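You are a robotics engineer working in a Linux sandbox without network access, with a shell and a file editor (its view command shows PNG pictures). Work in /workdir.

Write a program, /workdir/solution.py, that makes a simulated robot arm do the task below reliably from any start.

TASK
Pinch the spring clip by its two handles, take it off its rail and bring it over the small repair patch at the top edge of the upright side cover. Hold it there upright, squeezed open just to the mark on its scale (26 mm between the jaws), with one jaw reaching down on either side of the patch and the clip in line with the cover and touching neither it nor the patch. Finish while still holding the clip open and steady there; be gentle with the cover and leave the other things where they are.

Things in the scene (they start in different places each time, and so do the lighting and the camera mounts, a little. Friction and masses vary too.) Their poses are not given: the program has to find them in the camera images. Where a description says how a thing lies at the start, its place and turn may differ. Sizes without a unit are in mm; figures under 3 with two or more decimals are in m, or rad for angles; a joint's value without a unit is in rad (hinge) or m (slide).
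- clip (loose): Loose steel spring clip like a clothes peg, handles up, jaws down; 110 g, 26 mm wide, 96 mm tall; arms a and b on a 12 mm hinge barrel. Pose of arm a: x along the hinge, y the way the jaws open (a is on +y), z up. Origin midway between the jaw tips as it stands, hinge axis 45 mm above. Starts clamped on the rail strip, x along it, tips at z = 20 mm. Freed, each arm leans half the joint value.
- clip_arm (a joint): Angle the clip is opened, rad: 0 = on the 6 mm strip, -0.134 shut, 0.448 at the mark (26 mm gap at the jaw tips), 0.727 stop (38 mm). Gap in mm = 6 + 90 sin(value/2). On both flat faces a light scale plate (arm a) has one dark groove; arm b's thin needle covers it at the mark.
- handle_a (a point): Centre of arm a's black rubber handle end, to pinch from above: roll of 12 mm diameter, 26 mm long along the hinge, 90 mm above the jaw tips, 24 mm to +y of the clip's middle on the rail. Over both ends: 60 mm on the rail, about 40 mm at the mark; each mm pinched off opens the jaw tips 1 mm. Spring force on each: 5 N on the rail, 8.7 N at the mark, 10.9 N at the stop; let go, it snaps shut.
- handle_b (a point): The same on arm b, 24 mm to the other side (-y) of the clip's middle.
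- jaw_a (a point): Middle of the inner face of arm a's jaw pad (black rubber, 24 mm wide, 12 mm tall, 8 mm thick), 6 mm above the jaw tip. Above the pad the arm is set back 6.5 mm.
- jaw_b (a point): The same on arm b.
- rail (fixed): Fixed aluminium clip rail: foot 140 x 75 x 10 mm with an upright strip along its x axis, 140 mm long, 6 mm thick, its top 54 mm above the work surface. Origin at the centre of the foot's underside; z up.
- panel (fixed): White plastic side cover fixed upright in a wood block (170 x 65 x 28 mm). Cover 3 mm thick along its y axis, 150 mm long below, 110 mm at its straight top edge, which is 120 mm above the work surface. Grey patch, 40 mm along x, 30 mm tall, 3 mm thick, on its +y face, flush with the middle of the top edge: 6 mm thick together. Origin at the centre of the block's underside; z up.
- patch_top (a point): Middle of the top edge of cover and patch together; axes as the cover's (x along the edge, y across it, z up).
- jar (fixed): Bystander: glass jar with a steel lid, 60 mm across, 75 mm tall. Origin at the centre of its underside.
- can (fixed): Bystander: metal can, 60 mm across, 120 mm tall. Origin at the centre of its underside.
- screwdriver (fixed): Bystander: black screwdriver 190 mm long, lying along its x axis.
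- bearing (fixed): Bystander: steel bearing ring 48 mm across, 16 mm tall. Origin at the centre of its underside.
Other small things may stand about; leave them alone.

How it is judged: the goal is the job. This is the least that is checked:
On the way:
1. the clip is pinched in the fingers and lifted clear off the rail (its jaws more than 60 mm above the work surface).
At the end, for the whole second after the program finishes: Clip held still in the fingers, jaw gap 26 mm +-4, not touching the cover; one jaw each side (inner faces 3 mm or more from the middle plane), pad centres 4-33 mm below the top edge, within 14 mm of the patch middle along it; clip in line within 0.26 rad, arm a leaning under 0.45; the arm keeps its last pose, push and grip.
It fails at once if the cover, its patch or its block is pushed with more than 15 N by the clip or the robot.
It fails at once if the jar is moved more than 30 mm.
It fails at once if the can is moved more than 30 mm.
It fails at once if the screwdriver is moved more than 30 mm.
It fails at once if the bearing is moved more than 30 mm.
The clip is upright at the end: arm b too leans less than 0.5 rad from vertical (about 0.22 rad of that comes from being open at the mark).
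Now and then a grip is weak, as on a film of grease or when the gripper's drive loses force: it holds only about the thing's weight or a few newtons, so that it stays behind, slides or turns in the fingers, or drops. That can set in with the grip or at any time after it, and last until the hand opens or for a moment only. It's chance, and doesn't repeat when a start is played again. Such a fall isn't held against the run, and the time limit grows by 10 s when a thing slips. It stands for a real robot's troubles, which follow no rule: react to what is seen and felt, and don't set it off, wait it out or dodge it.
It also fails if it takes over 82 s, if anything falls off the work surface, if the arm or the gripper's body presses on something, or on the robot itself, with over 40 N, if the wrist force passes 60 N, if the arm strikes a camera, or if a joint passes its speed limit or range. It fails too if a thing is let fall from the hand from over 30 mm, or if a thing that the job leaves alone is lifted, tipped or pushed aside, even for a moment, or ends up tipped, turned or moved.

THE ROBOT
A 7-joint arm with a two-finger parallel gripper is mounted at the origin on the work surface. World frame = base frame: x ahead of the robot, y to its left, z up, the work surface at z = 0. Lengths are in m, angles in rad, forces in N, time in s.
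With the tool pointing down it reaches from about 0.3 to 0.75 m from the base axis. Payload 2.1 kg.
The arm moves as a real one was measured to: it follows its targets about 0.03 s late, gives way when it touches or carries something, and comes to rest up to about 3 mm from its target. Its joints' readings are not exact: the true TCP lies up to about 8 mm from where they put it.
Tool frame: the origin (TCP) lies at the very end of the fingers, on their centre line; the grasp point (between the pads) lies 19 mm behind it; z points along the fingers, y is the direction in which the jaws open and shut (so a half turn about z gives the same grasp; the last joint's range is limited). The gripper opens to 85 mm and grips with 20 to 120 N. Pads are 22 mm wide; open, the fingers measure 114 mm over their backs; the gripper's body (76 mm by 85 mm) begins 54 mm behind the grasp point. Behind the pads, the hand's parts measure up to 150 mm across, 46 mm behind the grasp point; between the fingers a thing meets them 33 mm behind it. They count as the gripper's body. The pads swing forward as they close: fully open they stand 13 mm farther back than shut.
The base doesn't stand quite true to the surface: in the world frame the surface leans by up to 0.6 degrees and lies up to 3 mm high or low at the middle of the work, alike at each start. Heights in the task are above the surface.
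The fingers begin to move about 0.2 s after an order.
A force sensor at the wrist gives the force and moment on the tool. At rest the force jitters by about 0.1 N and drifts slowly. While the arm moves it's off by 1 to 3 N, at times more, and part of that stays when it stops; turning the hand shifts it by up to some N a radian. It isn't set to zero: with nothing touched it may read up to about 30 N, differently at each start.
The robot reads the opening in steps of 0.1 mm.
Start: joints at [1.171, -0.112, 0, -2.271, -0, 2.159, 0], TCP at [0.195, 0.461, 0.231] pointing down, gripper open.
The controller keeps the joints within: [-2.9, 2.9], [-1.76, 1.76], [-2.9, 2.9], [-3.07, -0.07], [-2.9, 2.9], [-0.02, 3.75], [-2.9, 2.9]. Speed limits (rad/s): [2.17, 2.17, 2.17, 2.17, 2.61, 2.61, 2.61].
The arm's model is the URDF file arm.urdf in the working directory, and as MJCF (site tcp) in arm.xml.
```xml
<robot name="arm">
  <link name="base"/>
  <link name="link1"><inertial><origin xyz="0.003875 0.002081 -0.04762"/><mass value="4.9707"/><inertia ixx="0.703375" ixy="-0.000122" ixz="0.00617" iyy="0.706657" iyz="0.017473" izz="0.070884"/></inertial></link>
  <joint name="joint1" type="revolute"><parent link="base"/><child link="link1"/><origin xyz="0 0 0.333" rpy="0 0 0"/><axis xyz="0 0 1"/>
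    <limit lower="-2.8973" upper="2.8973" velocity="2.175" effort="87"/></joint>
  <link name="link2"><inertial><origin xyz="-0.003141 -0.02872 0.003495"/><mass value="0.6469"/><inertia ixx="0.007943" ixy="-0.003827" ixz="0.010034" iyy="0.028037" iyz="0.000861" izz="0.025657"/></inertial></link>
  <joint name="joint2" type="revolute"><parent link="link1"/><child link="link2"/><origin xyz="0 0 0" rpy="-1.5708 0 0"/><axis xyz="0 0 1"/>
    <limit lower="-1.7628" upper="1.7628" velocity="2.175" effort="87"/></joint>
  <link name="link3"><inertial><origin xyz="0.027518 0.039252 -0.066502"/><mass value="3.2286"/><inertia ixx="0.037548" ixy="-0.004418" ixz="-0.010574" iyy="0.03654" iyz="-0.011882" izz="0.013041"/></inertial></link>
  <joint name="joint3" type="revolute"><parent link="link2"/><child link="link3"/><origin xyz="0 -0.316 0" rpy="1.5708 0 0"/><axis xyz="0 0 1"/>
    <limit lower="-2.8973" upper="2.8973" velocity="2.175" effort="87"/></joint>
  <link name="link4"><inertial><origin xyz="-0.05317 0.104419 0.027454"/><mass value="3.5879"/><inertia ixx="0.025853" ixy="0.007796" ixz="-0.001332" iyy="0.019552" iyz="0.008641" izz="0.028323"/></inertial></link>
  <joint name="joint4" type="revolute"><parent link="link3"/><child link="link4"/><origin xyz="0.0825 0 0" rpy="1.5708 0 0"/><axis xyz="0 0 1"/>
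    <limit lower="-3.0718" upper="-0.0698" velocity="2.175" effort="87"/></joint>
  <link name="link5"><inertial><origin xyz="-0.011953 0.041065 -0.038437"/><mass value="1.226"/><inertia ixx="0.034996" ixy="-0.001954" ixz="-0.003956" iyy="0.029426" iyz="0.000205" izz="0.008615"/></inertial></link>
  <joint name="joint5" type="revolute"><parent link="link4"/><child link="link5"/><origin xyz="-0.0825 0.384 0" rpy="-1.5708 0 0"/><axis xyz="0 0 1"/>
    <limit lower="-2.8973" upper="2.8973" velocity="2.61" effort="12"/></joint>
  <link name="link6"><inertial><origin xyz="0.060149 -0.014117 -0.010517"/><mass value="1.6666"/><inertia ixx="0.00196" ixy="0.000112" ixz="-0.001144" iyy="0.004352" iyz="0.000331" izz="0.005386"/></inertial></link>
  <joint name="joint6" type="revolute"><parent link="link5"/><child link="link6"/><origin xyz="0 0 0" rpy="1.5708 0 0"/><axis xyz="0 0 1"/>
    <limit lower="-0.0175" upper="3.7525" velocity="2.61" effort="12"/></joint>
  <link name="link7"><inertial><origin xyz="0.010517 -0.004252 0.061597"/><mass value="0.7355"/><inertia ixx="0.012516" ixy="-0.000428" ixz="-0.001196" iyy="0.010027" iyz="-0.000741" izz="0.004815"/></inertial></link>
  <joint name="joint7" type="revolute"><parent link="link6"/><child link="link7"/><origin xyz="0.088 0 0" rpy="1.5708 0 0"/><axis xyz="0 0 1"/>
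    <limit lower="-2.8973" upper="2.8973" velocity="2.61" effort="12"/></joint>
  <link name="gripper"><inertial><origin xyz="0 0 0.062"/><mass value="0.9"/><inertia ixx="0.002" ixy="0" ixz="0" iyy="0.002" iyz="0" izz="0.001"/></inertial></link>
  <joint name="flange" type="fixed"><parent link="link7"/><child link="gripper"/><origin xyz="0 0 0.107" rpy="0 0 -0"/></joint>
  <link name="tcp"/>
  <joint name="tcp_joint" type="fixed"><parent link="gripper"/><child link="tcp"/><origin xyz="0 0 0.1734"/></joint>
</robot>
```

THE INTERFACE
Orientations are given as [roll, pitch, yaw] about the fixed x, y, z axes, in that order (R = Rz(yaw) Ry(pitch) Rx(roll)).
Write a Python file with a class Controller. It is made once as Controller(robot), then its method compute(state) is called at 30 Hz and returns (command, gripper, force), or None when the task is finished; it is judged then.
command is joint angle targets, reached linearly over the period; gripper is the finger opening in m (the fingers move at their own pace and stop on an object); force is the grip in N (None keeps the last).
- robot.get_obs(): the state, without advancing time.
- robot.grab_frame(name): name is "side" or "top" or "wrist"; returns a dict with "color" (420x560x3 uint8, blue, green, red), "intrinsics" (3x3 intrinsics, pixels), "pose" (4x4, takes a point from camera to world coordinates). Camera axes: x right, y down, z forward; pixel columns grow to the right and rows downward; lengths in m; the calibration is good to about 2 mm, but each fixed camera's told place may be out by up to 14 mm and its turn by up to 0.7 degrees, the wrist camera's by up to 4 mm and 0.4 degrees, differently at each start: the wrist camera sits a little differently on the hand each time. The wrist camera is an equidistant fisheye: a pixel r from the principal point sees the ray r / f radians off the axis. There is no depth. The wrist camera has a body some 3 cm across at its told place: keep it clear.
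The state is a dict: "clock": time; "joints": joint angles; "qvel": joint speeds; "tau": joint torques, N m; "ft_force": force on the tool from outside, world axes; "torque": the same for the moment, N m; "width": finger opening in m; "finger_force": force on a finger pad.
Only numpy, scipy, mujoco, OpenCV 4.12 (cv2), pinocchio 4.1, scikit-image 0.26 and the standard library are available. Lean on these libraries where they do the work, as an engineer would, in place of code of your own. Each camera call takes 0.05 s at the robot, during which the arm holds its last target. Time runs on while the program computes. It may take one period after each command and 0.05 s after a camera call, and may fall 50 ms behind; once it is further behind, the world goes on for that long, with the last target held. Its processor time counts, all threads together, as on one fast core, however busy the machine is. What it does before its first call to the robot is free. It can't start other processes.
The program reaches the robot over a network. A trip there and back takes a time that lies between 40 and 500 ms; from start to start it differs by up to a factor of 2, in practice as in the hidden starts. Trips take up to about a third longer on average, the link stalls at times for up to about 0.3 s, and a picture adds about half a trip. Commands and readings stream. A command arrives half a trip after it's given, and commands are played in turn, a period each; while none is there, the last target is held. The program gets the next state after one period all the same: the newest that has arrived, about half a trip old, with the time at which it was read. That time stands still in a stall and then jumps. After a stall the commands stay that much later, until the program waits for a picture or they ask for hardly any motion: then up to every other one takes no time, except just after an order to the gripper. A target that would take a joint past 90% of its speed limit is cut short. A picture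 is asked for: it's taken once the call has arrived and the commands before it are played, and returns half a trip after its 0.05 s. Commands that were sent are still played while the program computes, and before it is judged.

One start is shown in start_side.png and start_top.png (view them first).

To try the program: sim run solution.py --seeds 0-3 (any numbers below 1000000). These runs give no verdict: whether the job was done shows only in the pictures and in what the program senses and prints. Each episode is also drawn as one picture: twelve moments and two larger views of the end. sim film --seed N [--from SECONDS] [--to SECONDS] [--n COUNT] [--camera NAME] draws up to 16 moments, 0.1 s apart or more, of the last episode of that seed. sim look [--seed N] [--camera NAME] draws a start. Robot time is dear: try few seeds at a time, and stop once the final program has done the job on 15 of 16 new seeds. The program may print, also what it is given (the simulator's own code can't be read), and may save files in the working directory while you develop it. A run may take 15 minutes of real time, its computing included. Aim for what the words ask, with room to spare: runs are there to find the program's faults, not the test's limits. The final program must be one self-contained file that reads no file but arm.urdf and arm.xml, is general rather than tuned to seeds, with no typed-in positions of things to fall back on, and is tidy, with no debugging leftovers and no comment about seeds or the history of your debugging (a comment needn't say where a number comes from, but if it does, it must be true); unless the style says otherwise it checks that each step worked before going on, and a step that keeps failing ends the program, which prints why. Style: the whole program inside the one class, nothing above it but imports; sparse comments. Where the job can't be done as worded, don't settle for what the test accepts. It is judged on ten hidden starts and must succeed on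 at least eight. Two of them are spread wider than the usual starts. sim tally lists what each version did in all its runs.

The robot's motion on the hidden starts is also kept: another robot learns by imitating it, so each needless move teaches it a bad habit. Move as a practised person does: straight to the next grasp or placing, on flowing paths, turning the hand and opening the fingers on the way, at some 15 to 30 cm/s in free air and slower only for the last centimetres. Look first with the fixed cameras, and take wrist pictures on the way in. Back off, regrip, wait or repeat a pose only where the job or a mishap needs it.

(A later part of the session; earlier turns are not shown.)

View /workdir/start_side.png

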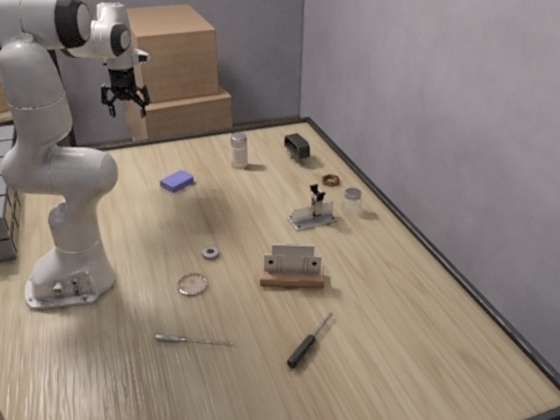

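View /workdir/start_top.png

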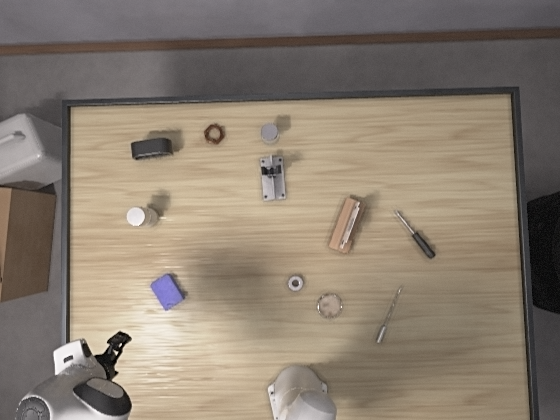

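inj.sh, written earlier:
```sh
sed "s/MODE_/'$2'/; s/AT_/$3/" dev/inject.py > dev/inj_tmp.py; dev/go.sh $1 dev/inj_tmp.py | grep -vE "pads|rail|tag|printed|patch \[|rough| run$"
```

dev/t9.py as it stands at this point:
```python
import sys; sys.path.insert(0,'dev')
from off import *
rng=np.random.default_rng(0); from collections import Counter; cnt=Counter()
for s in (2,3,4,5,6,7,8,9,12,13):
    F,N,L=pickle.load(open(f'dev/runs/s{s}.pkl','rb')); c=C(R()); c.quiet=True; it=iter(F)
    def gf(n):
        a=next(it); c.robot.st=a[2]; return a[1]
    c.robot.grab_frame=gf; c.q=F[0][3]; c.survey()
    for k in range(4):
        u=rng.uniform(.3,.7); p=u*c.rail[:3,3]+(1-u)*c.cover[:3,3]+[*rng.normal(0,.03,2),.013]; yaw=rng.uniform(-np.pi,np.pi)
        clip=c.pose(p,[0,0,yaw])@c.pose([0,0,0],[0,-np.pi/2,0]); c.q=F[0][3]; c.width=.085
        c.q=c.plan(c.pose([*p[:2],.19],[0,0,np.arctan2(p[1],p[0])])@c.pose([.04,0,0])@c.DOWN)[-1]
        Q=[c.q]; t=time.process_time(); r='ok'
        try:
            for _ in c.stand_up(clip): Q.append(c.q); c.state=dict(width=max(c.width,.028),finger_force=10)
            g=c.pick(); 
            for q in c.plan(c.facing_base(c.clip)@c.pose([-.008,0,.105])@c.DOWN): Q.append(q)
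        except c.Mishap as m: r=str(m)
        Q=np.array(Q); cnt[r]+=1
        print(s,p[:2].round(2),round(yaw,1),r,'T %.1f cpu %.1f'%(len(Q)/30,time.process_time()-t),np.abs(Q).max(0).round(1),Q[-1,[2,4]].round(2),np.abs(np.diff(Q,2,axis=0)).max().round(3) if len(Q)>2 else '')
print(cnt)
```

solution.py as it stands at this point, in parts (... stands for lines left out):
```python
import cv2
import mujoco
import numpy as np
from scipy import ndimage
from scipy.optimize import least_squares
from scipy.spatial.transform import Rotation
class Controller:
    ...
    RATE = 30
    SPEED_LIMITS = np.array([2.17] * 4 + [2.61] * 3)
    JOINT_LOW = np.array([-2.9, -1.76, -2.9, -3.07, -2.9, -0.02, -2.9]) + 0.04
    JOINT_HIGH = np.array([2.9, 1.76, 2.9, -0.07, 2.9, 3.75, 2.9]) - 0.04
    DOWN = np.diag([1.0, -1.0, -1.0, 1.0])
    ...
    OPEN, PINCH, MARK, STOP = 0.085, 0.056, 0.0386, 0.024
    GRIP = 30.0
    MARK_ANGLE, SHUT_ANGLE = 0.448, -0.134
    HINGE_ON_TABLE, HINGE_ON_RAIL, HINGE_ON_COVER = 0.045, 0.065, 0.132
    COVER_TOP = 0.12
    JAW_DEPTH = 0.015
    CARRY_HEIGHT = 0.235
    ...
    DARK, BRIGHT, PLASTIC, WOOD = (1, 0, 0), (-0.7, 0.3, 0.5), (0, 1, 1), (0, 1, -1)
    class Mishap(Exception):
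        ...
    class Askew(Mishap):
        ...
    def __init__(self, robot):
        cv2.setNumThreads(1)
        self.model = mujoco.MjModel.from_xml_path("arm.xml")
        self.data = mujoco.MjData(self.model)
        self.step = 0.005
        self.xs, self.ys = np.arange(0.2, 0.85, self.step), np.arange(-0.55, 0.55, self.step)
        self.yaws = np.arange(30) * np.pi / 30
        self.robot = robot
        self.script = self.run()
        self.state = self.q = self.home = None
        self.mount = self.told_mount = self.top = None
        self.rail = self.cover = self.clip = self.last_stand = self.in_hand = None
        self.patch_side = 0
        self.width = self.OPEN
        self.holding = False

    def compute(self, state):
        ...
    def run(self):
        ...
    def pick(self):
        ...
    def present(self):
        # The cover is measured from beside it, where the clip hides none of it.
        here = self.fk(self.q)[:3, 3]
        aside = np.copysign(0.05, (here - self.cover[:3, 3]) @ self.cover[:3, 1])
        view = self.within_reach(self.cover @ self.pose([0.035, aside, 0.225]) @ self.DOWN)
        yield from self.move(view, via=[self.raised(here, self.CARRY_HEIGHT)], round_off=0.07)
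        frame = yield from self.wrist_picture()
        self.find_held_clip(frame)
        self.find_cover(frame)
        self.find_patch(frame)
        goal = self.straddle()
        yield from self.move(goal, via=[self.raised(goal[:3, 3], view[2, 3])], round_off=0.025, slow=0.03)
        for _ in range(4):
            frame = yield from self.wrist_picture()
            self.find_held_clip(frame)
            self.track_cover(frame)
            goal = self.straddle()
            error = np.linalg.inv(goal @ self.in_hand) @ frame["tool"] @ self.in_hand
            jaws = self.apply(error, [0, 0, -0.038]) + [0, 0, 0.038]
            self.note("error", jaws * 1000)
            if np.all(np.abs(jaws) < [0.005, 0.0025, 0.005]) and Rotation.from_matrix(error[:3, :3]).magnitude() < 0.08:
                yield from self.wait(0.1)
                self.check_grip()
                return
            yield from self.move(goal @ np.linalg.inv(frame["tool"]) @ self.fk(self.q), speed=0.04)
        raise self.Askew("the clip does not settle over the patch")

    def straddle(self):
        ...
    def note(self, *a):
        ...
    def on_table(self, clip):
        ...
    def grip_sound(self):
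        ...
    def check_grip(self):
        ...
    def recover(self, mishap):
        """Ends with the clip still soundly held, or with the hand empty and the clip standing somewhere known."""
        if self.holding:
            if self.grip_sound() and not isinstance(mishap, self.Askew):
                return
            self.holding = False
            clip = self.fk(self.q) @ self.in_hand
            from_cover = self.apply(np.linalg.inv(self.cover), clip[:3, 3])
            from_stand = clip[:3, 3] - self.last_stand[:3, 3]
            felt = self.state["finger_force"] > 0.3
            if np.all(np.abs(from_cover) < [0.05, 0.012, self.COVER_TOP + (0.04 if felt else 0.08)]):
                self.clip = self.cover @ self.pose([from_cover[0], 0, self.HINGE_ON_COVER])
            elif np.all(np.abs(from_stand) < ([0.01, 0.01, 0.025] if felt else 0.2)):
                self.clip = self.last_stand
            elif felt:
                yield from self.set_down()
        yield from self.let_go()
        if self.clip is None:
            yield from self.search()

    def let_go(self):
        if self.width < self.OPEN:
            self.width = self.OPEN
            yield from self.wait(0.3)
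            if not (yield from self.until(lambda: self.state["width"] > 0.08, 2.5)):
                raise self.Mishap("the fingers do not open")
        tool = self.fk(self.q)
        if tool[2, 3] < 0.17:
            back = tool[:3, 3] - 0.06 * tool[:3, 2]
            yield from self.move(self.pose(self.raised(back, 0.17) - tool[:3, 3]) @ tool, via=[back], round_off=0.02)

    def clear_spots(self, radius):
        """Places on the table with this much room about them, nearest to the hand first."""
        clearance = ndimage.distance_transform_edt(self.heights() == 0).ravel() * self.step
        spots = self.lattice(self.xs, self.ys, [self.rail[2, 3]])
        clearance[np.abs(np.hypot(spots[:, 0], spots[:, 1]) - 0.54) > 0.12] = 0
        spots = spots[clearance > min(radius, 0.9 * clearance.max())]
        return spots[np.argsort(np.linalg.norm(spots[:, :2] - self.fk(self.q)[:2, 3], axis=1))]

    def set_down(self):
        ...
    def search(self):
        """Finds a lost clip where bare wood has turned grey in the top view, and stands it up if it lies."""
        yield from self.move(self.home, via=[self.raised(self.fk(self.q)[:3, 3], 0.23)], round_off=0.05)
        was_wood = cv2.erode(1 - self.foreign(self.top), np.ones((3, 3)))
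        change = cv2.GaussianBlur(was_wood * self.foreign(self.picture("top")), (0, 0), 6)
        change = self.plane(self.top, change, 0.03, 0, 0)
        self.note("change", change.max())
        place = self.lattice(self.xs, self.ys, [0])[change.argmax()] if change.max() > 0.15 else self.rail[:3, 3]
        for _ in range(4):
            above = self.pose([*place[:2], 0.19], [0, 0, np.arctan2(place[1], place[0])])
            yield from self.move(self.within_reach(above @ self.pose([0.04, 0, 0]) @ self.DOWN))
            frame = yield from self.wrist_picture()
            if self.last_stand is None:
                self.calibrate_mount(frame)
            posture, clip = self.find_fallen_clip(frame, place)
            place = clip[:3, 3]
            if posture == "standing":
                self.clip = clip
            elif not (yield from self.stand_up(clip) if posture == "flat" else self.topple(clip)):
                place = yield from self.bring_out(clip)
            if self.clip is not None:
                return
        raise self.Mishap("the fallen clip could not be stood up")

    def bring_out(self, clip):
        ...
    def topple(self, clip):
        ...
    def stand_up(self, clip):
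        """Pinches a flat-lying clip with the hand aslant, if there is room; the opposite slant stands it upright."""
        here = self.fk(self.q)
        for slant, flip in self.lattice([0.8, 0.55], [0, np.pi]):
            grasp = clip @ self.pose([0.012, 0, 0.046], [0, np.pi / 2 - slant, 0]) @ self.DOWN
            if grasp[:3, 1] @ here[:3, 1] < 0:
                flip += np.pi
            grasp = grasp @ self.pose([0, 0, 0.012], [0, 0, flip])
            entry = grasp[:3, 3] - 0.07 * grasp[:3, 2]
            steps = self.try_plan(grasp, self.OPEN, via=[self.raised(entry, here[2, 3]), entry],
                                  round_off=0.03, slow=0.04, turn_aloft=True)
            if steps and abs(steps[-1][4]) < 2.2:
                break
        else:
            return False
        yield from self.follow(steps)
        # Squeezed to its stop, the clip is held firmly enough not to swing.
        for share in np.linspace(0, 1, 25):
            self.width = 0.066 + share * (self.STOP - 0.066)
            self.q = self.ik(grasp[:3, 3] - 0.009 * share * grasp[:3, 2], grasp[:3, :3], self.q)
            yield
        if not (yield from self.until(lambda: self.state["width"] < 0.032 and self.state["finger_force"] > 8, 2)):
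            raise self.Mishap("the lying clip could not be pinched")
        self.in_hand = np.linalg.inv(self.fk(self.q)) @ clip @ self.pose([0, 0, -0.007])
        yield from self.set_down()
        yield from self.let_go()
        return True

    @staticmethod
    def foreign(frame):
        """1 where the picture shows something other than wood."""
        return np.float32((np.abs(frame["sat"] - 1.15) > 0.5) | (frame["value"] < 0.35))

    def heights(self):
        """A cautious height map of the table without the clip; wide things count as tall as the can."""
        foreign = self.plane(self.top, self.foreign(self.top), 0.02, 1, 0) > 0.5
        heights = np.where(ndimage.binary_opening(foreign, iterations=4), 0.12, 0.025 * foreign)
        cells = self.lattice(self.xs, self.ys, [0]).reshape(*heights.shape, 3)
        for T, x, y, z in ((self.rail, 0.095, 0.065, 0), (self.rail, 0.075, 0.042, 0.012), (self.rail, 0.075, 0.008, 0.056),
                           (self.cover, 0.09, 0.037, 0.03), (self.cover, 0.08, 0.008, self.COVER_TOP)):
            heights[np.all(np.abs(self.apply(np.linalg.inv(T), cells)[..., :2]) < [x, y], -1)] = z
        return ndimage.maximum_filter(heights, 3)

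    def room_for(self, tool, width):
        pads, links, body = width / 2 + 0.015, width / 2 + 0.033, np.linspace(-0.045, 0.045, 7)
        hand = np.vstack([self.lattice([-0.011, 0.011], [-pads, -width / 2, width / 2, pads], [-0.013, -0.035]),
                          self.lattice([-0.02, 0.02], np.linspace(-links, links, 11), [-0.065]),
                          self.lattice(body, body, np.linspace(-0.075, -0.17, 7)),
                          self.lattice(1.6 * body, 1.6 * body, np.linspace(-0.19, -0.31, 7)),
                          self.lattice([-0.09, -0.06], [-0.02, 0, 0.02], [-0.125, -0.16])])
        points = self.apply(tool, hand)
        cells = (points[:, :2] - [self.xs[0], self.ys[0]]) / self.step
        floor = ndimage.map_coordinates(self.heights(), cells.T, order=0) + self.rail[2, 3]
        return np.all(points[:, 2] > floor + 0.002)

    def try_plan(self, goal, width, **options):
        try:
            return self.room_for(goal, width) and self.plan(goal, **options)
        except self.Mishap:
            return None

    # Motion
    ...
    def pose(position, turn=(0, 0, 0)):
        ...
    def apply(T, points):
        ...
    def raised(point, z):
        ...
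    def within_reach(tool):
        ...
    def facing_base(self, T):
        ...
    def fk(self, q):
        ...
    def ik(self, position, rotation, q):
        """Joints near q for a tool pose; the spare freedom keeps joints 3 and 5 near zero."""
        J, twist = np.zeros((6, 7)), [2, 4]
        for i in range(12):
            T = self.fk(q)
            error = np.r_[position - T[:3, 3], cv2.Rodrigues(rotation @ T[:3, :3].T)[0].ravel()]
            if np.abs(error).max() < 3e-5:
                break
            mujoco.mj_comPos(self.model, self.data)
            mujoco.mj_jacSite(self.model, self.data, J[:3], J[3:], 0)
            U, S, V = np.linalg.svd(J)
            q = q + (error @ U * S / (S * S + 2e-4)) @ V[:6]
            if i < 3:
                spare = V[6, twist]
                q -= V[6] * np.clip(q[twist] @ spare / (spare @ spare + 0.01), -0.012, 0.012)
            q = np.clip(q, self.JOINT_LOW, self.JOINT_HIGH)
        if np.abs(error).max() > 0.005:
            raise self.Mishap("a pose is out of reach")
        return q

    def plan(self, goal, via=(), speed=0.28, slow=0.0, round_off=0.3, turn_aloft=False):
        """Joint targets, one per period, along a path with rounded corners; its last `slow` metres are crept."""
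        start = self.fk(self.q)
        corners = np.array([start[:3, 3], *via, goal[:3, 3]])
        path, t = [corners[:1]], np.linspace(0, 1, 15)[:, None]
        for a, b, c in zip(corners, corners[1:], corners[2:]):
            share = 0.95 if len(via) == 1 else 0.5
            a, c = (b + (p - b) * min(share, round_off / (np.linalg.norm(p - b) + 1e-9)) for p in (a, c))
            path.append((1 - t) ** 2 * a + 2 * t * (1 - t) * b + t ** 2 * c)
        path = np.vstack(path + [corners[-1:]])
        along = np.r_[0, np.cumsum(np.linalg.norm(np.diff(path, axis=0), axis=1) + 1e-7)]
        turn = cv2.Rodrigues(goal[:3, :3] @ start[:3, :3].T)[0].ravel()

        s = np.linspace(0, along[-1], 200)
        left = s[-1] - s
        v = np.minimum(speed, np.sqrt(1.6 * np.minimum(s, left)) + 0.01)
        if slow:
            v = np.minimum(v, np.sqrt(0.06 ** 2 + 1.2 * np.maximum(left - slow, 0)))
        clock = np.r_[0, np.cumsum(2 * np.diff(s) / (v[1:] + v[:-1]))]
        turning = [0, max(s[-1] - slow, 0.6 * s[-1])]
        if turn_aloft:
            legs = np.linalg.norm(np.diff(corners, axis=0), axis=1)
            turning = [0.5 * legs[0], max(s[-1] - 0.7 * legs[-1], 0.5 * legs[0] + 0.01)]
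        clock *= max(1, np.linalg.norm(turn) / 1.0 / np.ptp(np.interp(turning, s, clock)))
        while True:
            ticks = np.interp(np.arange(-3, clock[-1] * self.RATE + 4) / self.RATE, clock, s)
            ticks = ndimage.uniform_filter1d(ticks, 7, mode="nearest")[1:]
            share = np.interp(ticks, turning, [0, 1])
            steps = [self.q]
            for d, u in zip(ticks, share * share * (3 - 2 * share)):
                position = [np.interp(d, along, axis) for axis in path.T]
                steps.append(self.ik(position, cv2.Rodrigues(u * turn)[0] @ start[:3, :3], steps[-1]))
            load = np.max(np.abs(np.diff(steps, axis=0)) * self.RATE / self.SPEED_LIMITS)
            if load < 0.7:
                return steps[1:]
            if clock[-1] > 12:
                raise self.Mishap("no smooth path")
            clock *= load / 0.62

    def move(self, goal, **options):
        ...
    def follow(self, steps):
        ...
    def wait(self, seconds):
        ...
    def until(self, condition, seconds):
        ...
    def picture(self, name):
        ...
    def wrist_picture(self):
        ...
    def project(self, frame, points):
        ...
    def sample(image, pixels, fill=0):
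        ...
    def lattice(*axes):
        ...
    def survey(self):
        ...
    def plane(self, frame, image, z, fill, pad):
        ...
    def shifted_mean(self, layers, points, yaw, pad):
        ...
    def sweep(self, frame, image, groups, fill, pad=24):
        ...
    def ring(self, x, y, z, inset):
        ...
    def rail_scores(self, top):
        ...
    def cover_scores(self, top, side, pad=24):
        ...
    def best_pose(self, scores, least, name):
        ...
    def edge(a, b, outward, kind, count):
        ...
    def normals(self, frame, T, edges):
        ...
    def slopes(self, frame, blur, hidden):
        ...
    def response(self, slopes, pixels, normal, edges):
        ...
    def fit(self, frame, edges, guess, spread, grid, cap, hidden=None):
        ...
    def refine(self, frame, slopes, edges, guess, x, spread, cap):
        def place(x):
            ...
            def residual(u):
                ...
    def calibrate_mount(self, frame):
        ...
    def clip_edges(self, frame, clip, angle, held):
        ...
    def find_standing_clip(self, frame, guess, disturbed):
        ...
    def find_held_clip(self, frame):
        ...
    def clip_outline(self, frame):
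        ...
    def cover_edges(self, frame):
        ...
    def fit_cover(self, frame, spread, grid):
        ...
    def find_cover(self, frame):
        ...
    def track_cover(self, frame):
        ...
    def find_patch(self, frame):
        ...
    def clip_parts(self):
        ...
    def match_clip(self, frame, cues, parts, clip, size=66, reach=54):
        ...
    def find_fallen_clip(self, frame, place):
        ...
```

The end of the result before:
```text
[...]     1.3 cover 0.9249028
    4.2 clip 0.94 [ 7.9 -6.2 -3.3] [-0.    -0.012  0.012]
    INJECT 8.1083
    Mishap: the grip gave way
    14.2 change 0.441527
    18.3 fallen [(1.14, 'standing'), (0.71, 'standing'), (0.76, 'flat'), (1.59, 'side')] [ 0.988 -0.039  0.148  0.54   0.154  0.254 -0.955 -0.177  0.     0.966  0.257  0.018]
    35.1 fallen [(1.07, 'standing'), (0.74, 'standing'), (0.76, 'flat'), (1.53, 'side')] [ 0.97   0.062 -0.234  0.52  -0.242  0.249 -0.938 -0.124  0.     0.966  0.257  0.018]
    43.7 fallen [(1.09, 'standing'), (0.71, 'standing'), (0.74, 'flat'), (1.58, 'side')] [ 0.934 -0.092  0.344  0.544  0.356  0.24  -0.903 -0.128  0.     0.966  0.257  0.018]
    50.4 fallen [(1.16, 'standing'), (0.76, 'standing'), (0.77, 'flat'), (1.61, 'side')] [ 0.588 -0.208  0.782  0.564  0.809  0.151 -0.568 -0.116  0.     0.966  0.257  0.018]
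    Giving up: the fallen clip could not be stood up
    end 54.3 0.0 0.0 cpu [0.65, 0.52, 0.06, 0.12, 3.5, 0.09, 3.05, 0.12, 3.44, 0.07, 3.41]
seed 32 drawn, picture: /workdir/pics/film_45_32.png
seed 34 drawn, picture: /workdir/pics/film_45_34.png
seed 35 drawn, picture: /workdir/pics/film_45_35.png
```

```bash
cd /workdir; python - <<'E'
s=open('solution.py').read()
a=s.index("        for _ in range(4):\n            above"); b=s.index("        # Squeezed to its stop")
s=s[:a]+'''        for _ in range(3):
            above = self.pose([*place[:2], 0.19], [0, 0, np.arctan2(place[1], place[0])])
            yield from self.move(self.within_reach(above @ self.pose([0.04, 0, 0]) @ self.DOWN))
            frame = yield from self.wrist_picture()
            if self.last_stand is None:
                self.calibrate_mount(frame)
            posture, clip = self.find_fallen_clip(frame, place)
            if posture == "standing":
                self.clip = clip
                return
            if posture == "flat" and (yield from self.stand_up(clip)):
                return
            place = yield from self.bring_out(clip, on_side=posture == "side")
        raise self.Mishap("the fallen clip could not be stood up")

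    def bring_out(self, clip, on_side):
        """Carries a lying clip by its jaws to where it can be stood up, and lays it on its flat face."""
        here, waist = self.fk(self.q), self.apply(clip, [0, 0, -0.018])
        yaw = np.arctan2(clip[1, 2], clip[0, 2])
        level = self.facing_base(self.pose([*waist[:2], self.rail[2, 3] + 0.007], [0, 0, yaw]))
        for grasp in (level @ self.DOWN, level @ self.pose([0, 0, 0], [0, 0, np.pi]) @ self.DOWN):
            steps = self.try_plan(grasp, 0.045, via=[self.raised(waist, here[2, 3])], round_off=0.04, slow=0.03, turn_aloft=True)
            if steps:
                break
        else:
            raise self.Mishap("the fallen clip lies where the hand can't reach it")
        self.width = 0.045
        yield from self.follow(steps)
        self.width = 0.015
        if not (yield from self.until(lambda: self.state["finger_force"] > 12, 2)):
            raise self.Mishap("the lying clip could not be pinched")

        # Let go at a slant, a clip that lay on one arm sinks onto its flat face.
        slants, lift = ((0.8, -0.8), 0.022) if on_side else ((0,), 0.004)
        for spot in self.clear_spots(0.085)[:1200:120]:
            for turn in (0, 0.7, -0.7, 1.4, -1.4, 2.1, -2.1):
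                flat = self.pose(spot + [0, 0, 0.013], [0, 0, yaw + turn]) @ self.pose([0.018, 0, 0], [0, -np.pi / 2, 0])
                flat = flat @ self.pose([0, 0, 0], [np.pi, 0, 0])
                aslant = self.handle_grasps(flat)[0]
                if aslant[:2, 2] @ spot[:2] > 0.15 or not all(
                        self.room_for(self.pose([*shift, 0]) @ aslant, self.OPEN) for shift in self.lattice([-0.02, 0.02], [-0.02, 0.02])):
                    continue
                for slant in slants:
                    goal = self.pose([*spot[:2], grasp[2, 3] + lift], [0, 0, turn]) @ self.pose(-grasp[:3, 3]) @ grasp
                    goal = goal @ self.pose([0, 0, 0], [slant, 0, 0])
                    via = [self.raised(T[:3, 3], 0.17) for T in (grasp, goal)]
                    steps = self.try_plan(goal, 0.04, via=via, round_off=0.04, slow=0.015, turn_aloft=True)
                    if steps:
                        yield from self.follow(steps)
                        yield from self.let_go(0.042)
                        return spot
        raise self.Mishap("there is nowhere to lay the clip")

    def handle_grasps(self, clip):
        """Tool poses that pinch the handles of a flat-lying clip from aslant, the best first."""
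        grasps = []
        for slant in (0.8, 0.55):
            grasp = clip @ self.pose([0.012, 0, 0.046], [0, np.pi / 2 - slant, 0]) @ self.DOWN
            flips = (0, np.pi) if np.cross(grasp[:3, 3], grasp[:3, 1])[2] < 0 else (np.pi, 0)
            grasps += [grasp @ self.pose([0, 0, 0.012], [0, 0, flip]) for flip in flips]
        return grasps

    def stand_up(self, clip):
        """Pinches a flat-lying clip with the hand aslant, if there is room; the opposite slant stands it upright."""
        for grasp in self.handle_grasps(clip):
            entry = grasp[:3, 3] - 0.07 * grasp[:3, 2]
            steps = self.try_plan(grasp, self.OPEN, via=[self.raised(entry, 0.19), entry],
                                  round_off=0.03, slow=0.04, turn_aloft=True)
            if steps:
                break
        else:
            return False
        yield from self.follow(steps)
'''+s[b:]
a=s.index("    def let_go("); b=s.index("    def clear_spots")
s=s[:a]+'''    def let_go(self, width=OPEN):
        if self.width < width:
            self.width = width
            yield from self.wait(0.3)
            if not (yield from self.until(lambda: self.state["width"] > width - 0.003, 2.5)):
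                raise self.Mishap("the fingers do not open")
        tool = self.fk(self.q)
        if tool[2, 3] < 0.17:
            back = tool[:3, 3] - 0.06 * tool[:3, 2]
            yield from self.move(self.pose(self.raised(back, 0.17) - tool[:3, 3]) @ tool, via=[back], round_off=0.02)
        self.width = self.OPEN

'''+s[b:]
s=s.replace('''        try:
            return self.room_for(goal, width) and self.plan(goal, **options)
        except self.Mishap:
            return None
''','''        """Joint targets to the goal, if the hand has room there and gets there without the wrist turning over."""
        try:
            steps = self.room_for(goal, width) and self.plan(goal, **options)
        except self.Mishap:
            return None
        return steps if steps and abs(steps[-1][4]) < 2.2 else None
''')
s=s.replace("def heights(self):","def height_map(self):").replace("self.heights()","self.heights")
s=s.replace('''        if self.holding:
            if self.grip_sound() and''','''        self.heights = self.height_map()
        if self.holding:
            if self.grip_sound() and''').replace("self.mount = self.told_mount = self.top = None","self.mount = self.told_mount = self.top = self.heights = None")
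a=s.index("        s = np.linspace(0, along[-1], 200)"); b=s.index("    def move(")
s=s[:a]+'''        length, angle = along[-1], np.linalg.norm(turn)
        s = length * (1 - np.cos(np.linspace(0, np.pi, int(25 + 120 * length + 20 * angle)))) / 2
        turning = [0, max(length - slow, 0.6 * length)]
        if turn_aloft:
            legs = np.linalg.norm(np.diff(corners, axis=0), axis=1)
            turning = [0.5 * legs[0], max(length - 0.7 * legs[-1], 0.5 * legs[0] + 0.01)]
        share = np.interp(s, turning, [0, 1])
        share = share * share * (3 - 2 * share)
        joints = [self.q]
        for d, u in zip(s[1:], share[1:]):
            position = [np.interp(d, along, axis) for axis in path.T]
            joints.append(self.ik(position, cv2.Rodrigues(u * turn)[0] @ start[:3, :3], joints[-1]))
        swings = np.abs(np.diff(joints, axis=0))
        if swings.max() > 0.35:
            raise self.Mishap("there is no smooth path")

        middle = (s[1:] + s[:-1]) / 2
        v = np.minimum(speed, np.sqrt(1.6 * np.minimum(middle, length - middle)) + 0.01)
        if slow:
            v = np.minimum(v, np.sqrt(0.06 ** 2 + 1.2 * np.maximum(length - middle - slow, 0)))
        times = np.max([np.diff(s) / v, np.diff(share) * angle / 1.2, (swings / (0.55 * self.SPEED_LIMITS)).max(1)], 0)
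        clock = np.r_[0, np.cumsum(times)]
        ticks = np.arange(-3, clock[-1] * self.RATE + 4) / self.RATE
        steps = np.column_stack([np.interp(ticks, clock, joint) for joint in np.transpose(joints)])
        return list(ndimage.uniform_filter1d(steps, 7, axis=0, mode="nearest")[1:])

'''+s[b:]
s=s.replace("-0.012, 0.012)\n            q = np.clip","-0.02, 0.02)\n            q = np.clip")
open('solution.py','w').write(s)
s=open('dev/t9.py').read()
s=s.replace("c.survey()","c.survey(); c.heights=c.height_map()")
s=s.replace('''            for _ in c.stand_up(clip): Q.append(c.q); c.state=dict(width=max(c.width,.028),finger_force=10)
''','''            def job():
                cl=clip
                if k%2 or not (yield from c.stand_up(cl)):
                    G=[]; tp=c.try_plan
                    def spy(goal,w,**o):
                        r=tp(goal,w,**o)
                        if r: G.append(goal)
                        return r
                    c.try_plan=spy; spot=yield from c.bring_out(cl,k%2); c.try_plan=tp
                    dy=np.arctan2(G[1][1,0],G[1][0,0])-np.arctan2(G[0][1,0],G[0][0,0]); w=c.apply(cl,[0,0,-.018])
                    cl=c.pose([*spot[:2],w[2]],[0,0,dy])@c.pose(-w)@cl; p=cl[:3,3]
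                    yield from c.move(c.pose([*p[:2],.19],[0,0,np.arctan2(p[1],p[0])])@c.pose([.04,0,0])@c.DOWN)
                    if not (yield from c.stand_up(cl)): raise c.Mishap('still no room')
            for _ in job(): Q.append(c.q); c.state=dict(width=max(c.width,.028),finger_force=20)
''')
open('dev/t9.py','w').write(s)
E
python dev/t9.py
```

```text
2 [0.58 0.03] -3.0 ok T 9.8 cpu 0.5 [0.3 1.3 0.2 2.4 1.9 2.7 2.6] [-0. -0.] 0.011
2 [0.6  0.02] 1.4 ok T 17.0 cpu 0.7 [0.5 1.1 0.3 2.3 1.2 2.6 2.3] [-0. -0.] 0.007
2 [0.55 0.01] -3.1 ok T 9.3 cpu 0.4 [0.3 1.  0.1 2.6 2.  2.7 2.7] [-0. -0.] 0.008
2 [ 0.58 -0.06] -2.0 ok T 17.6 cpu 0.8 [1.5 1.  1.3 2.4 2.2 2.9 2.3] [-0. -0.] 0.009
3 [0.44 0.08] -0.5 ok T 9.9 cpu 0.4 [1.4 0.8 1.9 3.  0.5 3.4 1.6] [ 0. -0.] 0.007
3 [ 0.53 -0.07] 0.9 a pose is out of reach T 6.6 cpu 0.5 [0.4 1.3 0.4 2.2 0.3 2.6 2.2] [-0.4  -0.09] 0.007
3 [0.47 0.01] 3.0 ok T 9.2 cpu 0.4 [1.5 1.  1.7 3.  0.7 3.6 1.4] [ 0. -0.] 0.008
3 [0.47 0.01] -0.7 ok T 18.1 cpu 0.9 [1.7 0.9 2.1 3.  1.4 3.7 2.9] [ 0. -0.] 0.008
4 [ 0.61 -0.01] -1.2 ok T 17.5 cpu 0.7 [1.  0.6 0.3 2.8 1.2 2.8 2.7] [ 0. -0.] 0.007
4 [ 0.59 -0.04] -0.9 ok T 17.8 cpu 0.7 [1.4 1.1 1.  2.4 0.9 2.6 2.4] [-0. -0.] 0.039
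4 [ 0.64 -0.04] -1.0 ok T 17.4 cpu 0.7 [1.  0.6 0.3 2.7 1.  2.8 2.7] [ 0. -0.] 0.007
4 [ 0.58 -0.01] 0.8 ok T 17.2 cpu 1.2 [0.7 0.9 0.5 2.6 1.1 2.6 2.6] [ 0. -0.] 0.007
5 [ 0.53 -0.11] -1.6 ok T 8.9 cpu 0.3 [0.7 0.6 0.5 2.3 0.8 2.4 2.4] [ 0. -0.] 0.007
5 [ 0.47 -0.04] -2.2 the fallen clip lies where the hand can't reach it T 0.0 cpu 0.0 [0.1 0.  0.  2.3 0.  2.3 0. ] [-0. -0.] 
5 [ 0.49 -0.1 ] -2.8 ok T 9.2 cpu 0.3 [0.4 1.  0.6 2.7 2.  2.9 2.4] [-0. -0.] 0.009
5 [ 0.44 -0.02] 0.5 ok T 18.3 cpu 0.8 [0.5 0.8 0.2 2.6 2.2 2.8 2.7] [-0. -0.] 0.008
6 [0.62 0.11] 2.8 the fallen clip lies where the hand can't reach it T 0.0 cpu 0.0 [0.2 0.4 0.  1.6 0.  2.1 0. ] [-0. -0.] 
6 [0.56 0.05] 2.7 ok T 16.8 cpu 0.7 [0.9 1.  0.4 2.3 0.9 2.6 2.4] [ 0. -0.] 0.007
6 [0.61 0.1 ] 3.1 ok T 17.1 cpu 0.6 [1.2 0.6 0.7 2.5 1.  2.7 2.5] [ 0. -0.] 0.007
6 [ 0.62 -0.01] -0.0 ok T 17.5 cpu 1.1 [0.7 1.  0.3 2.6 1.8 2.7 2.4] [-0. -0.] 0.008
7 [0.48 0.03] 1.5 ok T 16.6 cpu 0.6 [0.8 0.9 0.4 2.5 0.7 2.7 2.1] [-0. -0.] 0.006
7 [0.53 0.08] 1.4 a pose is out of reach T 6.7 cpu 0.5 [0.4 0.9 0.4 2.3 0.5 2.7 2.5] [-0.3 -0.5] 0.006
7 [0.57 0.07] 2.3 ok T 8.6 cpu 0.3 [0.5 1.1 0.3 2.4 1.3 2.6 2.2] [-0. -0.] 0.007
7 [0.5  0.09] 3.0 ok T 17.3 cpu 0.7 [1.  0.7 0.4 2.7 0.9 2.7 2.6] [ 0. -0.] 0.007
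8 [ 0.48 -0.  ] -1.7 ok T 8.6 cpu 0.3 [0.7 0.6 0.4 2.5 1.  2.4 2.4] [ 0. -0.] 0.007
8 [0.52 0.04] 0.2 ok T 18.3 cpu 1.0 [2.  0.9 2.1 3.  1.3 3.7 2.9] [-0. -0.] 0.008
8 [0.45 0.08] 1.5 ok T 9.1 cpu 0.3 [0.6 0.4 0.4 2.7 1.  2.5 2.6] [ 0. -0.] 0.007
8 [0.5  0.06] -3.0 ok T 16.2 cpu 0.6 [0.5 1.3 0.2 2.6 1.8 2.8 2.3] [-0. -0.] 0.011
9 [0.6  0.08] -2.7 ok T 15.2 cpu 0.7 [1.4 0.9 1.7 3.  0.7 3.6 1.4] [-0. -0.] 0.008
9 [0.62 0.1 ] -0.4 ok T 20.8 cpu 1.1 [1.7 1.  1.2 2.6 1.  3.7 2.2] [-0. -0.] 0.008
9 [0.63 0.09] -1.6 ok T 16.9 cpu 0.4 [0.4 0.8 0.4 2.7 1.6 2.8 2.4] [-0. -0.] 0.007
9 [0.58 0.03] 0.5 ok T 17.8 cpu 0.5 [1.3 0.8 1.7 2.9 1.1 3.3 2. ] [-0. -0.] 0.008
12 [ 0.47 -0.05] -1.3 ok T 10.9 cpu 0.3 [0.5 0.4 0.4 2.6 1.  2.6 2.4] [ 0. -0.] 0.006
12 [ 0.53 -0.03] 2.9 still no room T 6.3 cpu 0.4 [0.9 0.7 0.5 2.4 0.7 2.7 0.7] [-0. -0.] 0.007
12 [ 0.52 -0.1 ] 2.2 ok T 8.7 cpu 0.3 [0.6 1.  0.2 2.5 1.6 2.6 2.3] [-0. -0.] 0.008
12 [ 0.49 -0.03] -2.9 the fallen clip lies where the hand can't reach it T 0.0 cpu 0.0 [0.1 0.  0.  2.2 0.  2.2 0. ] [-0. -0.] 
13 [ 0.52 -0.06] -3.1 ok T 8.8 cpu 0.5 [0.6 0.8 0.2 2.6 1.8 2.6 2.6] [-0. -0.] 0.008
13 [ 0.57 -0.08] -1.4 ok T 16.8 cpu 1.0 [0.7 0.6 0.4 2.9 1.3 2.6 2.8] [ 0. -0.] 0.007
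13 [ 0.51 -0.02] 2.3 ok T 8.7 cpu 0.3 [0.4 0.9 0.2 2.6 1.6 2.6 2.3] [-0. -0.] 0.008
13 [ 0.54 -0.15] -0.1 the fallen clip lies where the hand can't reach it T 0.0 cpu 0.0 [0.3 0.2 0.  2.  0.  2.2 0. ] [-0. -0.] 
Counter({'ok': 33, "the fallen clip lies where the hand can't reach it": 4, 'a pose is out of reach': 2, 'still no room': 1})
```

```bash
cd /workdir; python - <<'E'
s=open('solution.py').read()
s=s.replace('''        turn = cv2.Rodrigues(goal[:3, :3] @ start[:3, :3].T)[0].ravel()
''','''        turn = cv2.Rodrigues(goal[:3, :3] @ start[:3, :3].T)[0].ravel()
        if abs(self.q[6] - turn[2]) > self.JOINT_HIGH[6] and abs(turn[2]) > 2:
            # The last joint would run out of range: go the other way round.
            turn *= 1 - 2 * np.pi / np.linalg.norm(turn)
''')
open('solution.py','w').write(s)
E
python dev/t9.py | grep -v " ok "; bash dev/inj.sh 31,32,34,35 drop 36
```

```text
3 [ 0.53 -0.07] 0.9 a pose is out of reach T 6.6 cpu 0.4 [0.4 1.3 0.4 2.2 0.3 2.6 2.2] [-0.4  -0.09] 0.007
5 [ 0.47 -0.04] -2.2 the fallen clip lies where the hand can't reach it T 0.0 cpu 0.0 [0.1 0.  0.  2.3 0.  2.3 0. ] [-0. -0.] 
6 [0.62 0.11] 2.8 the fallen clip lies where the hand can't reach it T 0.0 cpu 0.0 [0.2 0.4 0.  1.6 0.  2.1 0. ] [-0. -0.] 
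7 [0.53 0.08] 1.4 a pose is out of reach T 6.7 cpu 0.5 [0.4 0.9 0.4 2.3 0.5 2.7 2.5] [-0.3 -0.5] 0.006
12 [ 0.53 -0.03] 2.9 still no room T 6.3 cpu 0.5 [0.9 0.7 0.5 2.4 0.7 2.7 0.7] [-0. -0.] 0.007
12 [ 0.49 -0.03] -2.9 the fallen clip lies where the hand can't reach it T 0.0 cpu 0.0 [0.1 0.  0.  2.2 0.  2.2 0. ] [-0. -0.] 
13 [ 0.54 -0.15] -0.1 the fallen clip lies where the hand can't reach it T 0.0 cpu 0.0 [0.3 0.2 0.  2.  0.  2.2 0. ] [-0. -0.] 
Counter({'ok': 33, "the fallen clip lies where the hand can't reach it": 4, 'a pose is out of reach': 2, 'still no room': 1})
seed 31: ran (20.75 s, 0.97 s of it while the program computed)
  peaks (forces smoothed over 0.04 s; joint_speed as a share of its limit): {'wrist_N': 4.86, 'joint_speed': 0.54}
    1.2 cover 1.324162
    4.0 clip 0.92 [-8.4 -1.1 -1.8] [-0.    -0.014 -0.021]
    INJECT 7.8583
    Mishap: the grip gave way
    14.2 change 0.6233083
    18.5 fallen [(0.55, 'standing'), (0.22, 'standing'), (0.53, 'flat'), (0.7, 'side')] [-0.604  0.205 -0.77   0.802 -0.797 -0.155  0.584 -0.176  0.     0.966  0.257  0.019]
    Giving up: the clip is lost
    end 17.7917 0.084985 0.0 cpu [0.64, 0.6, 0.1, 0.17, 0.21, 3.29]
seed 32: ran (73.41 s, 3.18 s of it while the program computed)
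  peaks (forces smoothed over 0.04 s; joint_speed as a share of its limit): {'wrist_N': 10.63, 'joint_speed': 0.61}
    1.3 cover 1.1102326
    4.5 clip 0.90 [  3.1 -26.   -1.3] [-0.002 -0.012 -0.055]
    INJECT 8.3
    Mishap: the grip gave way
    14.1 change 0.6272925
    18.0 fallen [(0.88, 'standing'), (0.71, 'standing'), (1.35, 'flat'), (0.92, 'side')] [ 0.    -0.985 -0.173  0.513  0.     0.173 -0.985 -0.144  1.     0.     0.     0.012]
    28.4 fallen [(0.93, 'standing'), (0.59, 'standing'), (1.39, 'flat'), (0.94, 'side')] [-0.    -0.832  0.555  0.583  0.    -0.555 -0.832 -0.063  1.     0.     0.     0.012]
    43.4 clip 0.17 [-17.6  20.6 -52.9] [ 0.    -0.02   0.018]
    Mishap: the clip is not where it was expected
    48.0 change 0.51833314
    51.8 fallen [(0.85, 'standing'), (0.64, 'standing'), (1.29, 'flat'), (0.95, 'side')] [-0.    -0.375  0.927  0.572  0.    -0.927 -0.375 -0.048  1.     0.     0.     0.012]
    63.7 clip 0.95 [-5.4  1.8 -0.6] [-0.    -0.016 -0.017]
    69.0 held 0.95 [-1.8  0.1 -2.6] [-0.006 -0.019  0.002]
    69.0 cover 0.94 [-0.3 -0.4 -1.2] [-0.002 -0.002  0.003]
    71.4 held 0.96 [ 0.4 -0.  -0.6] [-0.     0.002  0.001]
    71.4 cover 0.94 [-0.5  0.6  0.2] [-0.003  0.     0.005]
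    71.4 error [ 0.157  0.222 -0.838]
    Done: the clip is held open at the mark astride the patch.
    end 71.65 0.038755 8.52682650089264 cpu [0.66, 0.56, 0.11, 0.15, 0.19, 3.36, 0.06, 3.58, 0.11, 0.11, 0.77, 0.17, 0.2, 3.48, 0.34, 0.07, 0.81, 0.09, 0.8, 0.58]
seed 34: ran (47.49 s, 2.09 s of it while the program computed)
  peaks (forces smoothed over 0.04 s; joint_speed as a share of its limit): {'wrist_N': 7.83, 'joint_speed': 0.61}
    1.2 cover 1.2640635
    5.3 clip 0.97 [11.4 12.4 -1.1] [ 0.    -0.014  0.017]
    INJECT 9.0917
    Mishap: the grip gave way
    13.8 change 0.5611932
    17.0 fallen [(1.01, 'standing'), (0.7, 'standing'), (1.3, 'flat'), (1.08, 'side')] [-0.     0.826  0.563  0.573 -0.    -0.563  0.826  0.178  1.     0.     0.     0.012]
    26.1 fallen [(1.01, 'standing'), (0.68, 'standing'), (1.36, 'flat'), (1.05, 'side')] [-0.     0.826  0.563  0.588 -0.    -0.563  0.826  0.165  1.     0.     0.     0.012]
    38.3 clip 0.98 [ 3.3  6.1 -1.1] [-0.    -0.019  0.066]
    43.3 held 0.89 [-4.4  0.  -2.1] [-0.035 -0.022 -0.003]
    43.3 cover 0.96 [ 0.3  0.1 -0.3] [-0.    -0.001  0.001]
    45.6 held 0.92 [ 0.4 -0.  -0.5] [-0.     0.002 -0.003]
    45.6 cover 0.95 [-0.2 -1.   0.1] [-0.     0.    -0.008]
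    45.6 error [ 0.744  0.785 -0.708]
    Done: the clip is held open at the mark astride the patch.
    end 45.7667 0.038755 8.52618858218193 cpu [0.68, 0.58, 0.1, 0.06, 0.16, 3.37, 0.08, 3.14, 0.11, 0.07, 0.81, 0.06, 0.83, 0.56]
seed 35: ran (48.23 s, 2.34 s of it while the program computed)
  peaks (forces smoothed over 0.04 s; joint_speed as a share of its limit): {'wrist_N': 4.15, 'joint_speed': 0.58}
    1.3 cover 0.9249028
    4.2 clip 0.94 [ 7.9 -6.2 -3.3] [-0.    -0.012  0.012]
    INJECT 8.1083
    Mishap: the grip gave way
    14.2 change 0.4572067
    18.2 fallen [(1.13, 'standing'), (0.7, 'standing'), (0.76, 'flat'), (1.59, 'side')] [ 0.965 -0.067  0.252  0.538  0.261  0.248 -0.933 -0.174  0.     0.966  0.257  0.018]
    28.9 fallen [(1.16, 'standing'), (0.76, 'standing'), (0.76, 'flat'), (1.6, 'side')] [-0.14  -0.255  0.957  0.469  0.99  -0.036  0.135 -0.136  0.     0.966  0.257  0.018]
    38.5 fallen [(1.16, 'standing'), (0.74, 'standing'), (0.76, 'flat'), (1.6, 'side')] [-0.261 -0.248  0.933  0.472  0.965 -0.067  0.252 -0.139  0.     0.966  0.257  0.018]
    Giving up: the fallen clip could not be stood up
    end 46.3 0.041975 0.0 cpu [0.63, 0.58, 0.12, 0.15, 0.2, 3.34, 0.27, 0.05, 3.32, 0.08, 0.05, 0.06, 3.38, 0.1, 0.05]
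seed 31 drawn, picture: /workdir/pics/film_49_31.png
seed 32 drawn, picture: /workdir/pics/film_49_32.png
seed 34 drawn, picture: /workdir/pics/film_49_34.png
seed 35 drawn, picture: /workdir/pics/film_49_35.png
```

```bash
cd /workdir; sim film --seed 35 --from 24.6 --to 27.6 --n 12 --camera wrist; sim film --seed 32 --from 34 --to 42 --n 12 --camera wrist
```

```text
picture: /workdir/pics/part_2_35.png
picture: /workdir/pics/part_3_32.png
```

View /workdir/pics/part_2_35.png

View /workdir/pics/part_3_32.png

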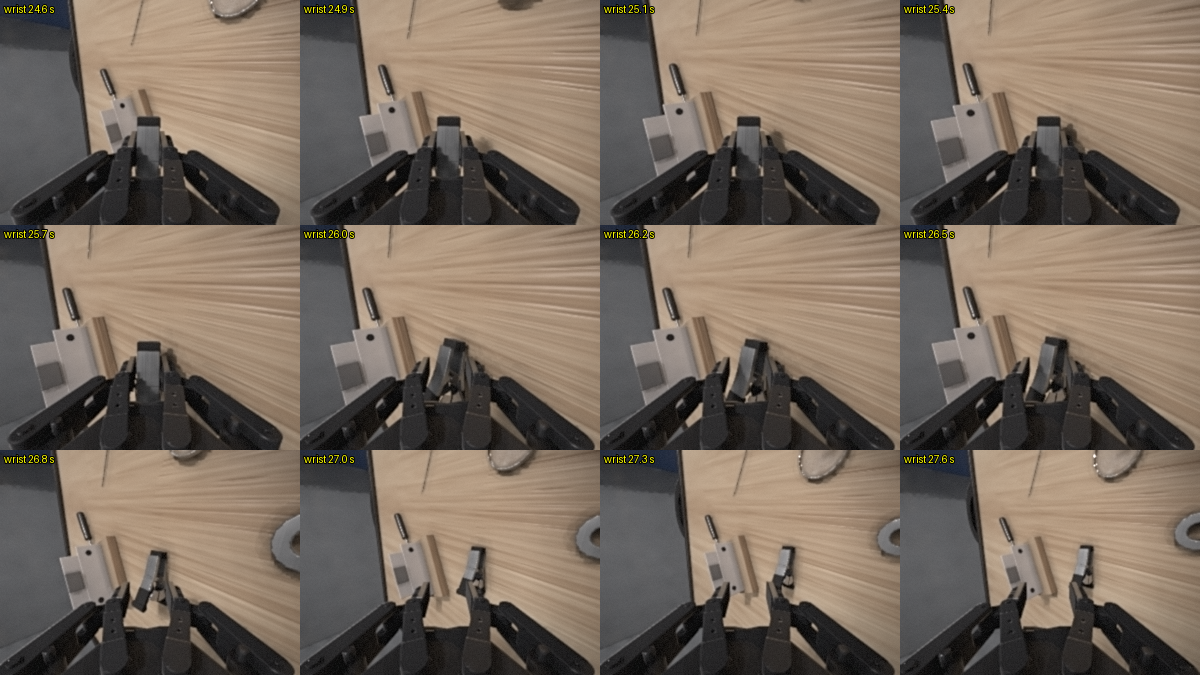

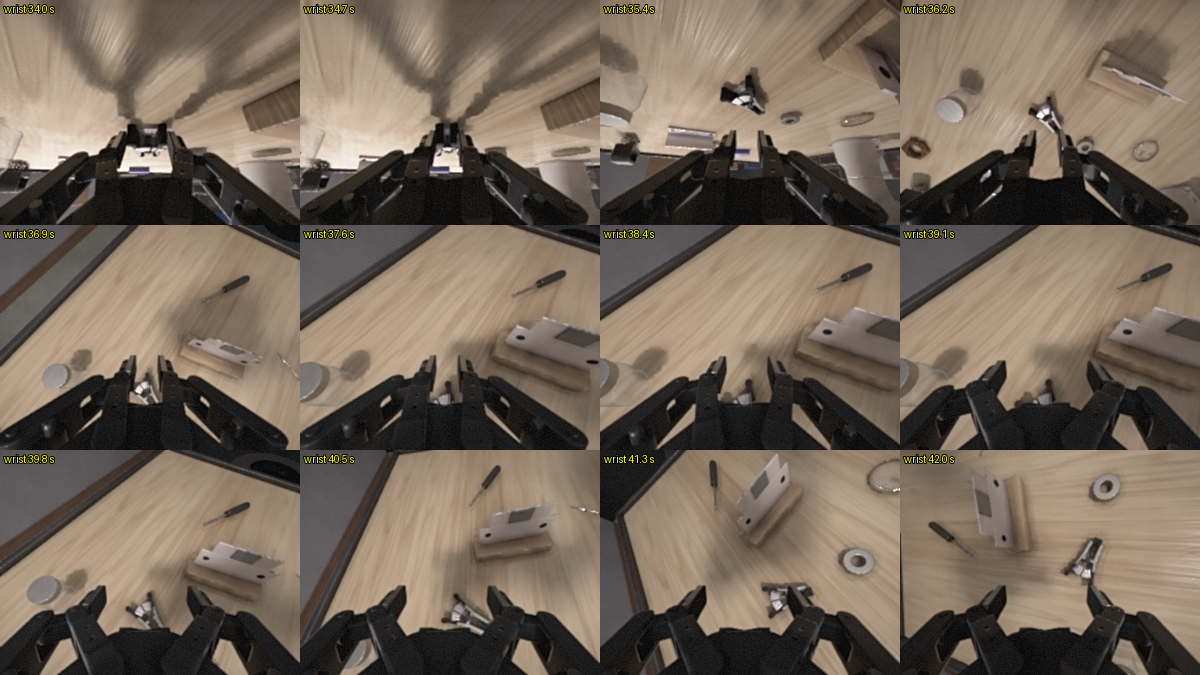

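```bash
cd /workdir; python - <<'E'
import pickle,numpy as np
for s in (32,34):
    F,N,L=pickle.load(open(f'dev/runs/s{s}.pkl','rb')); print(s)
    print([(round(l[0]['clock'],1),round(l[0]['width']*1e3,1),round(l[0]['finger_force'],1)) for l in L if abs(l[2]-.024)<1e-6][::7])
E
```

```text
32
[(33.7, 73.9, 0.0), (33.9, 51.2, 6.6), (34.1, 39.4, 7.7), (34.3, 30.1, 8.4), (34.6, 24.2, 8.4), (34.9, 24.2, 8.4), (35.1, 24.0, 0.0), (35.3, 24.0, 0.0), (35.5, 24.0, 0.0), (35.8, 24.0, 0.0), (36.0, 24.0, 0.0), (36.2, 24.0, 0.0), (36.5, 24.0, 0.0), (36.7, 24.0, 0.0), (36.9, 24.0, 0.0), (37.2, 24.0, 0.0), (37.4, 24.0, 0.0), (55.5, 56.4, 6.1), (55.7, 45.9, 7.7), (56.0, 32.0, 9.7), (56.2, 24.3, 10.4), (56.4, 24.3, 10.4), (56.7, 24.3, 10.3), (56.9, 24.3, 10.3), (57.1, 24.3, 10.2), (57.4, 24.3, 10.2), (57.6, 24.3, 10.2), (57.8, 24.3, 10.3), (58.1, 24.3, 10.3), (58.3, 24.3, 10.4), (58.5, 24.3, 10.5), (58.7, 24.3, 10.6), (59.0, 24.3, 10.6), (59.2, 24.3, 10.6)]
34
[(29.7, 75.0, 0.0), (30.0, 50.8, 6.8), (30.1, 42.1, 8.1), (30.4, 25.0, 10.6), (30.7, 24.3, 10.3), (30.9, 24.3, 10.3), (31.2, 24.3, 10.0), (31.4, 24.3, 10.2), (31.6, 24.3, 10.2), (31.8, 24.3, 10.1), (32.0, 24.3, 10.1), (32.3, 24.3, 10.2), (32.5, 24.3, 10.3), (32.7, 24.3, 10.4), (33.0, 24.3, 10.4), (33.2, 24.3, 10.5), (33.5, 24.3, 10.5), (33.7, 24.3, 10.5)]
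```

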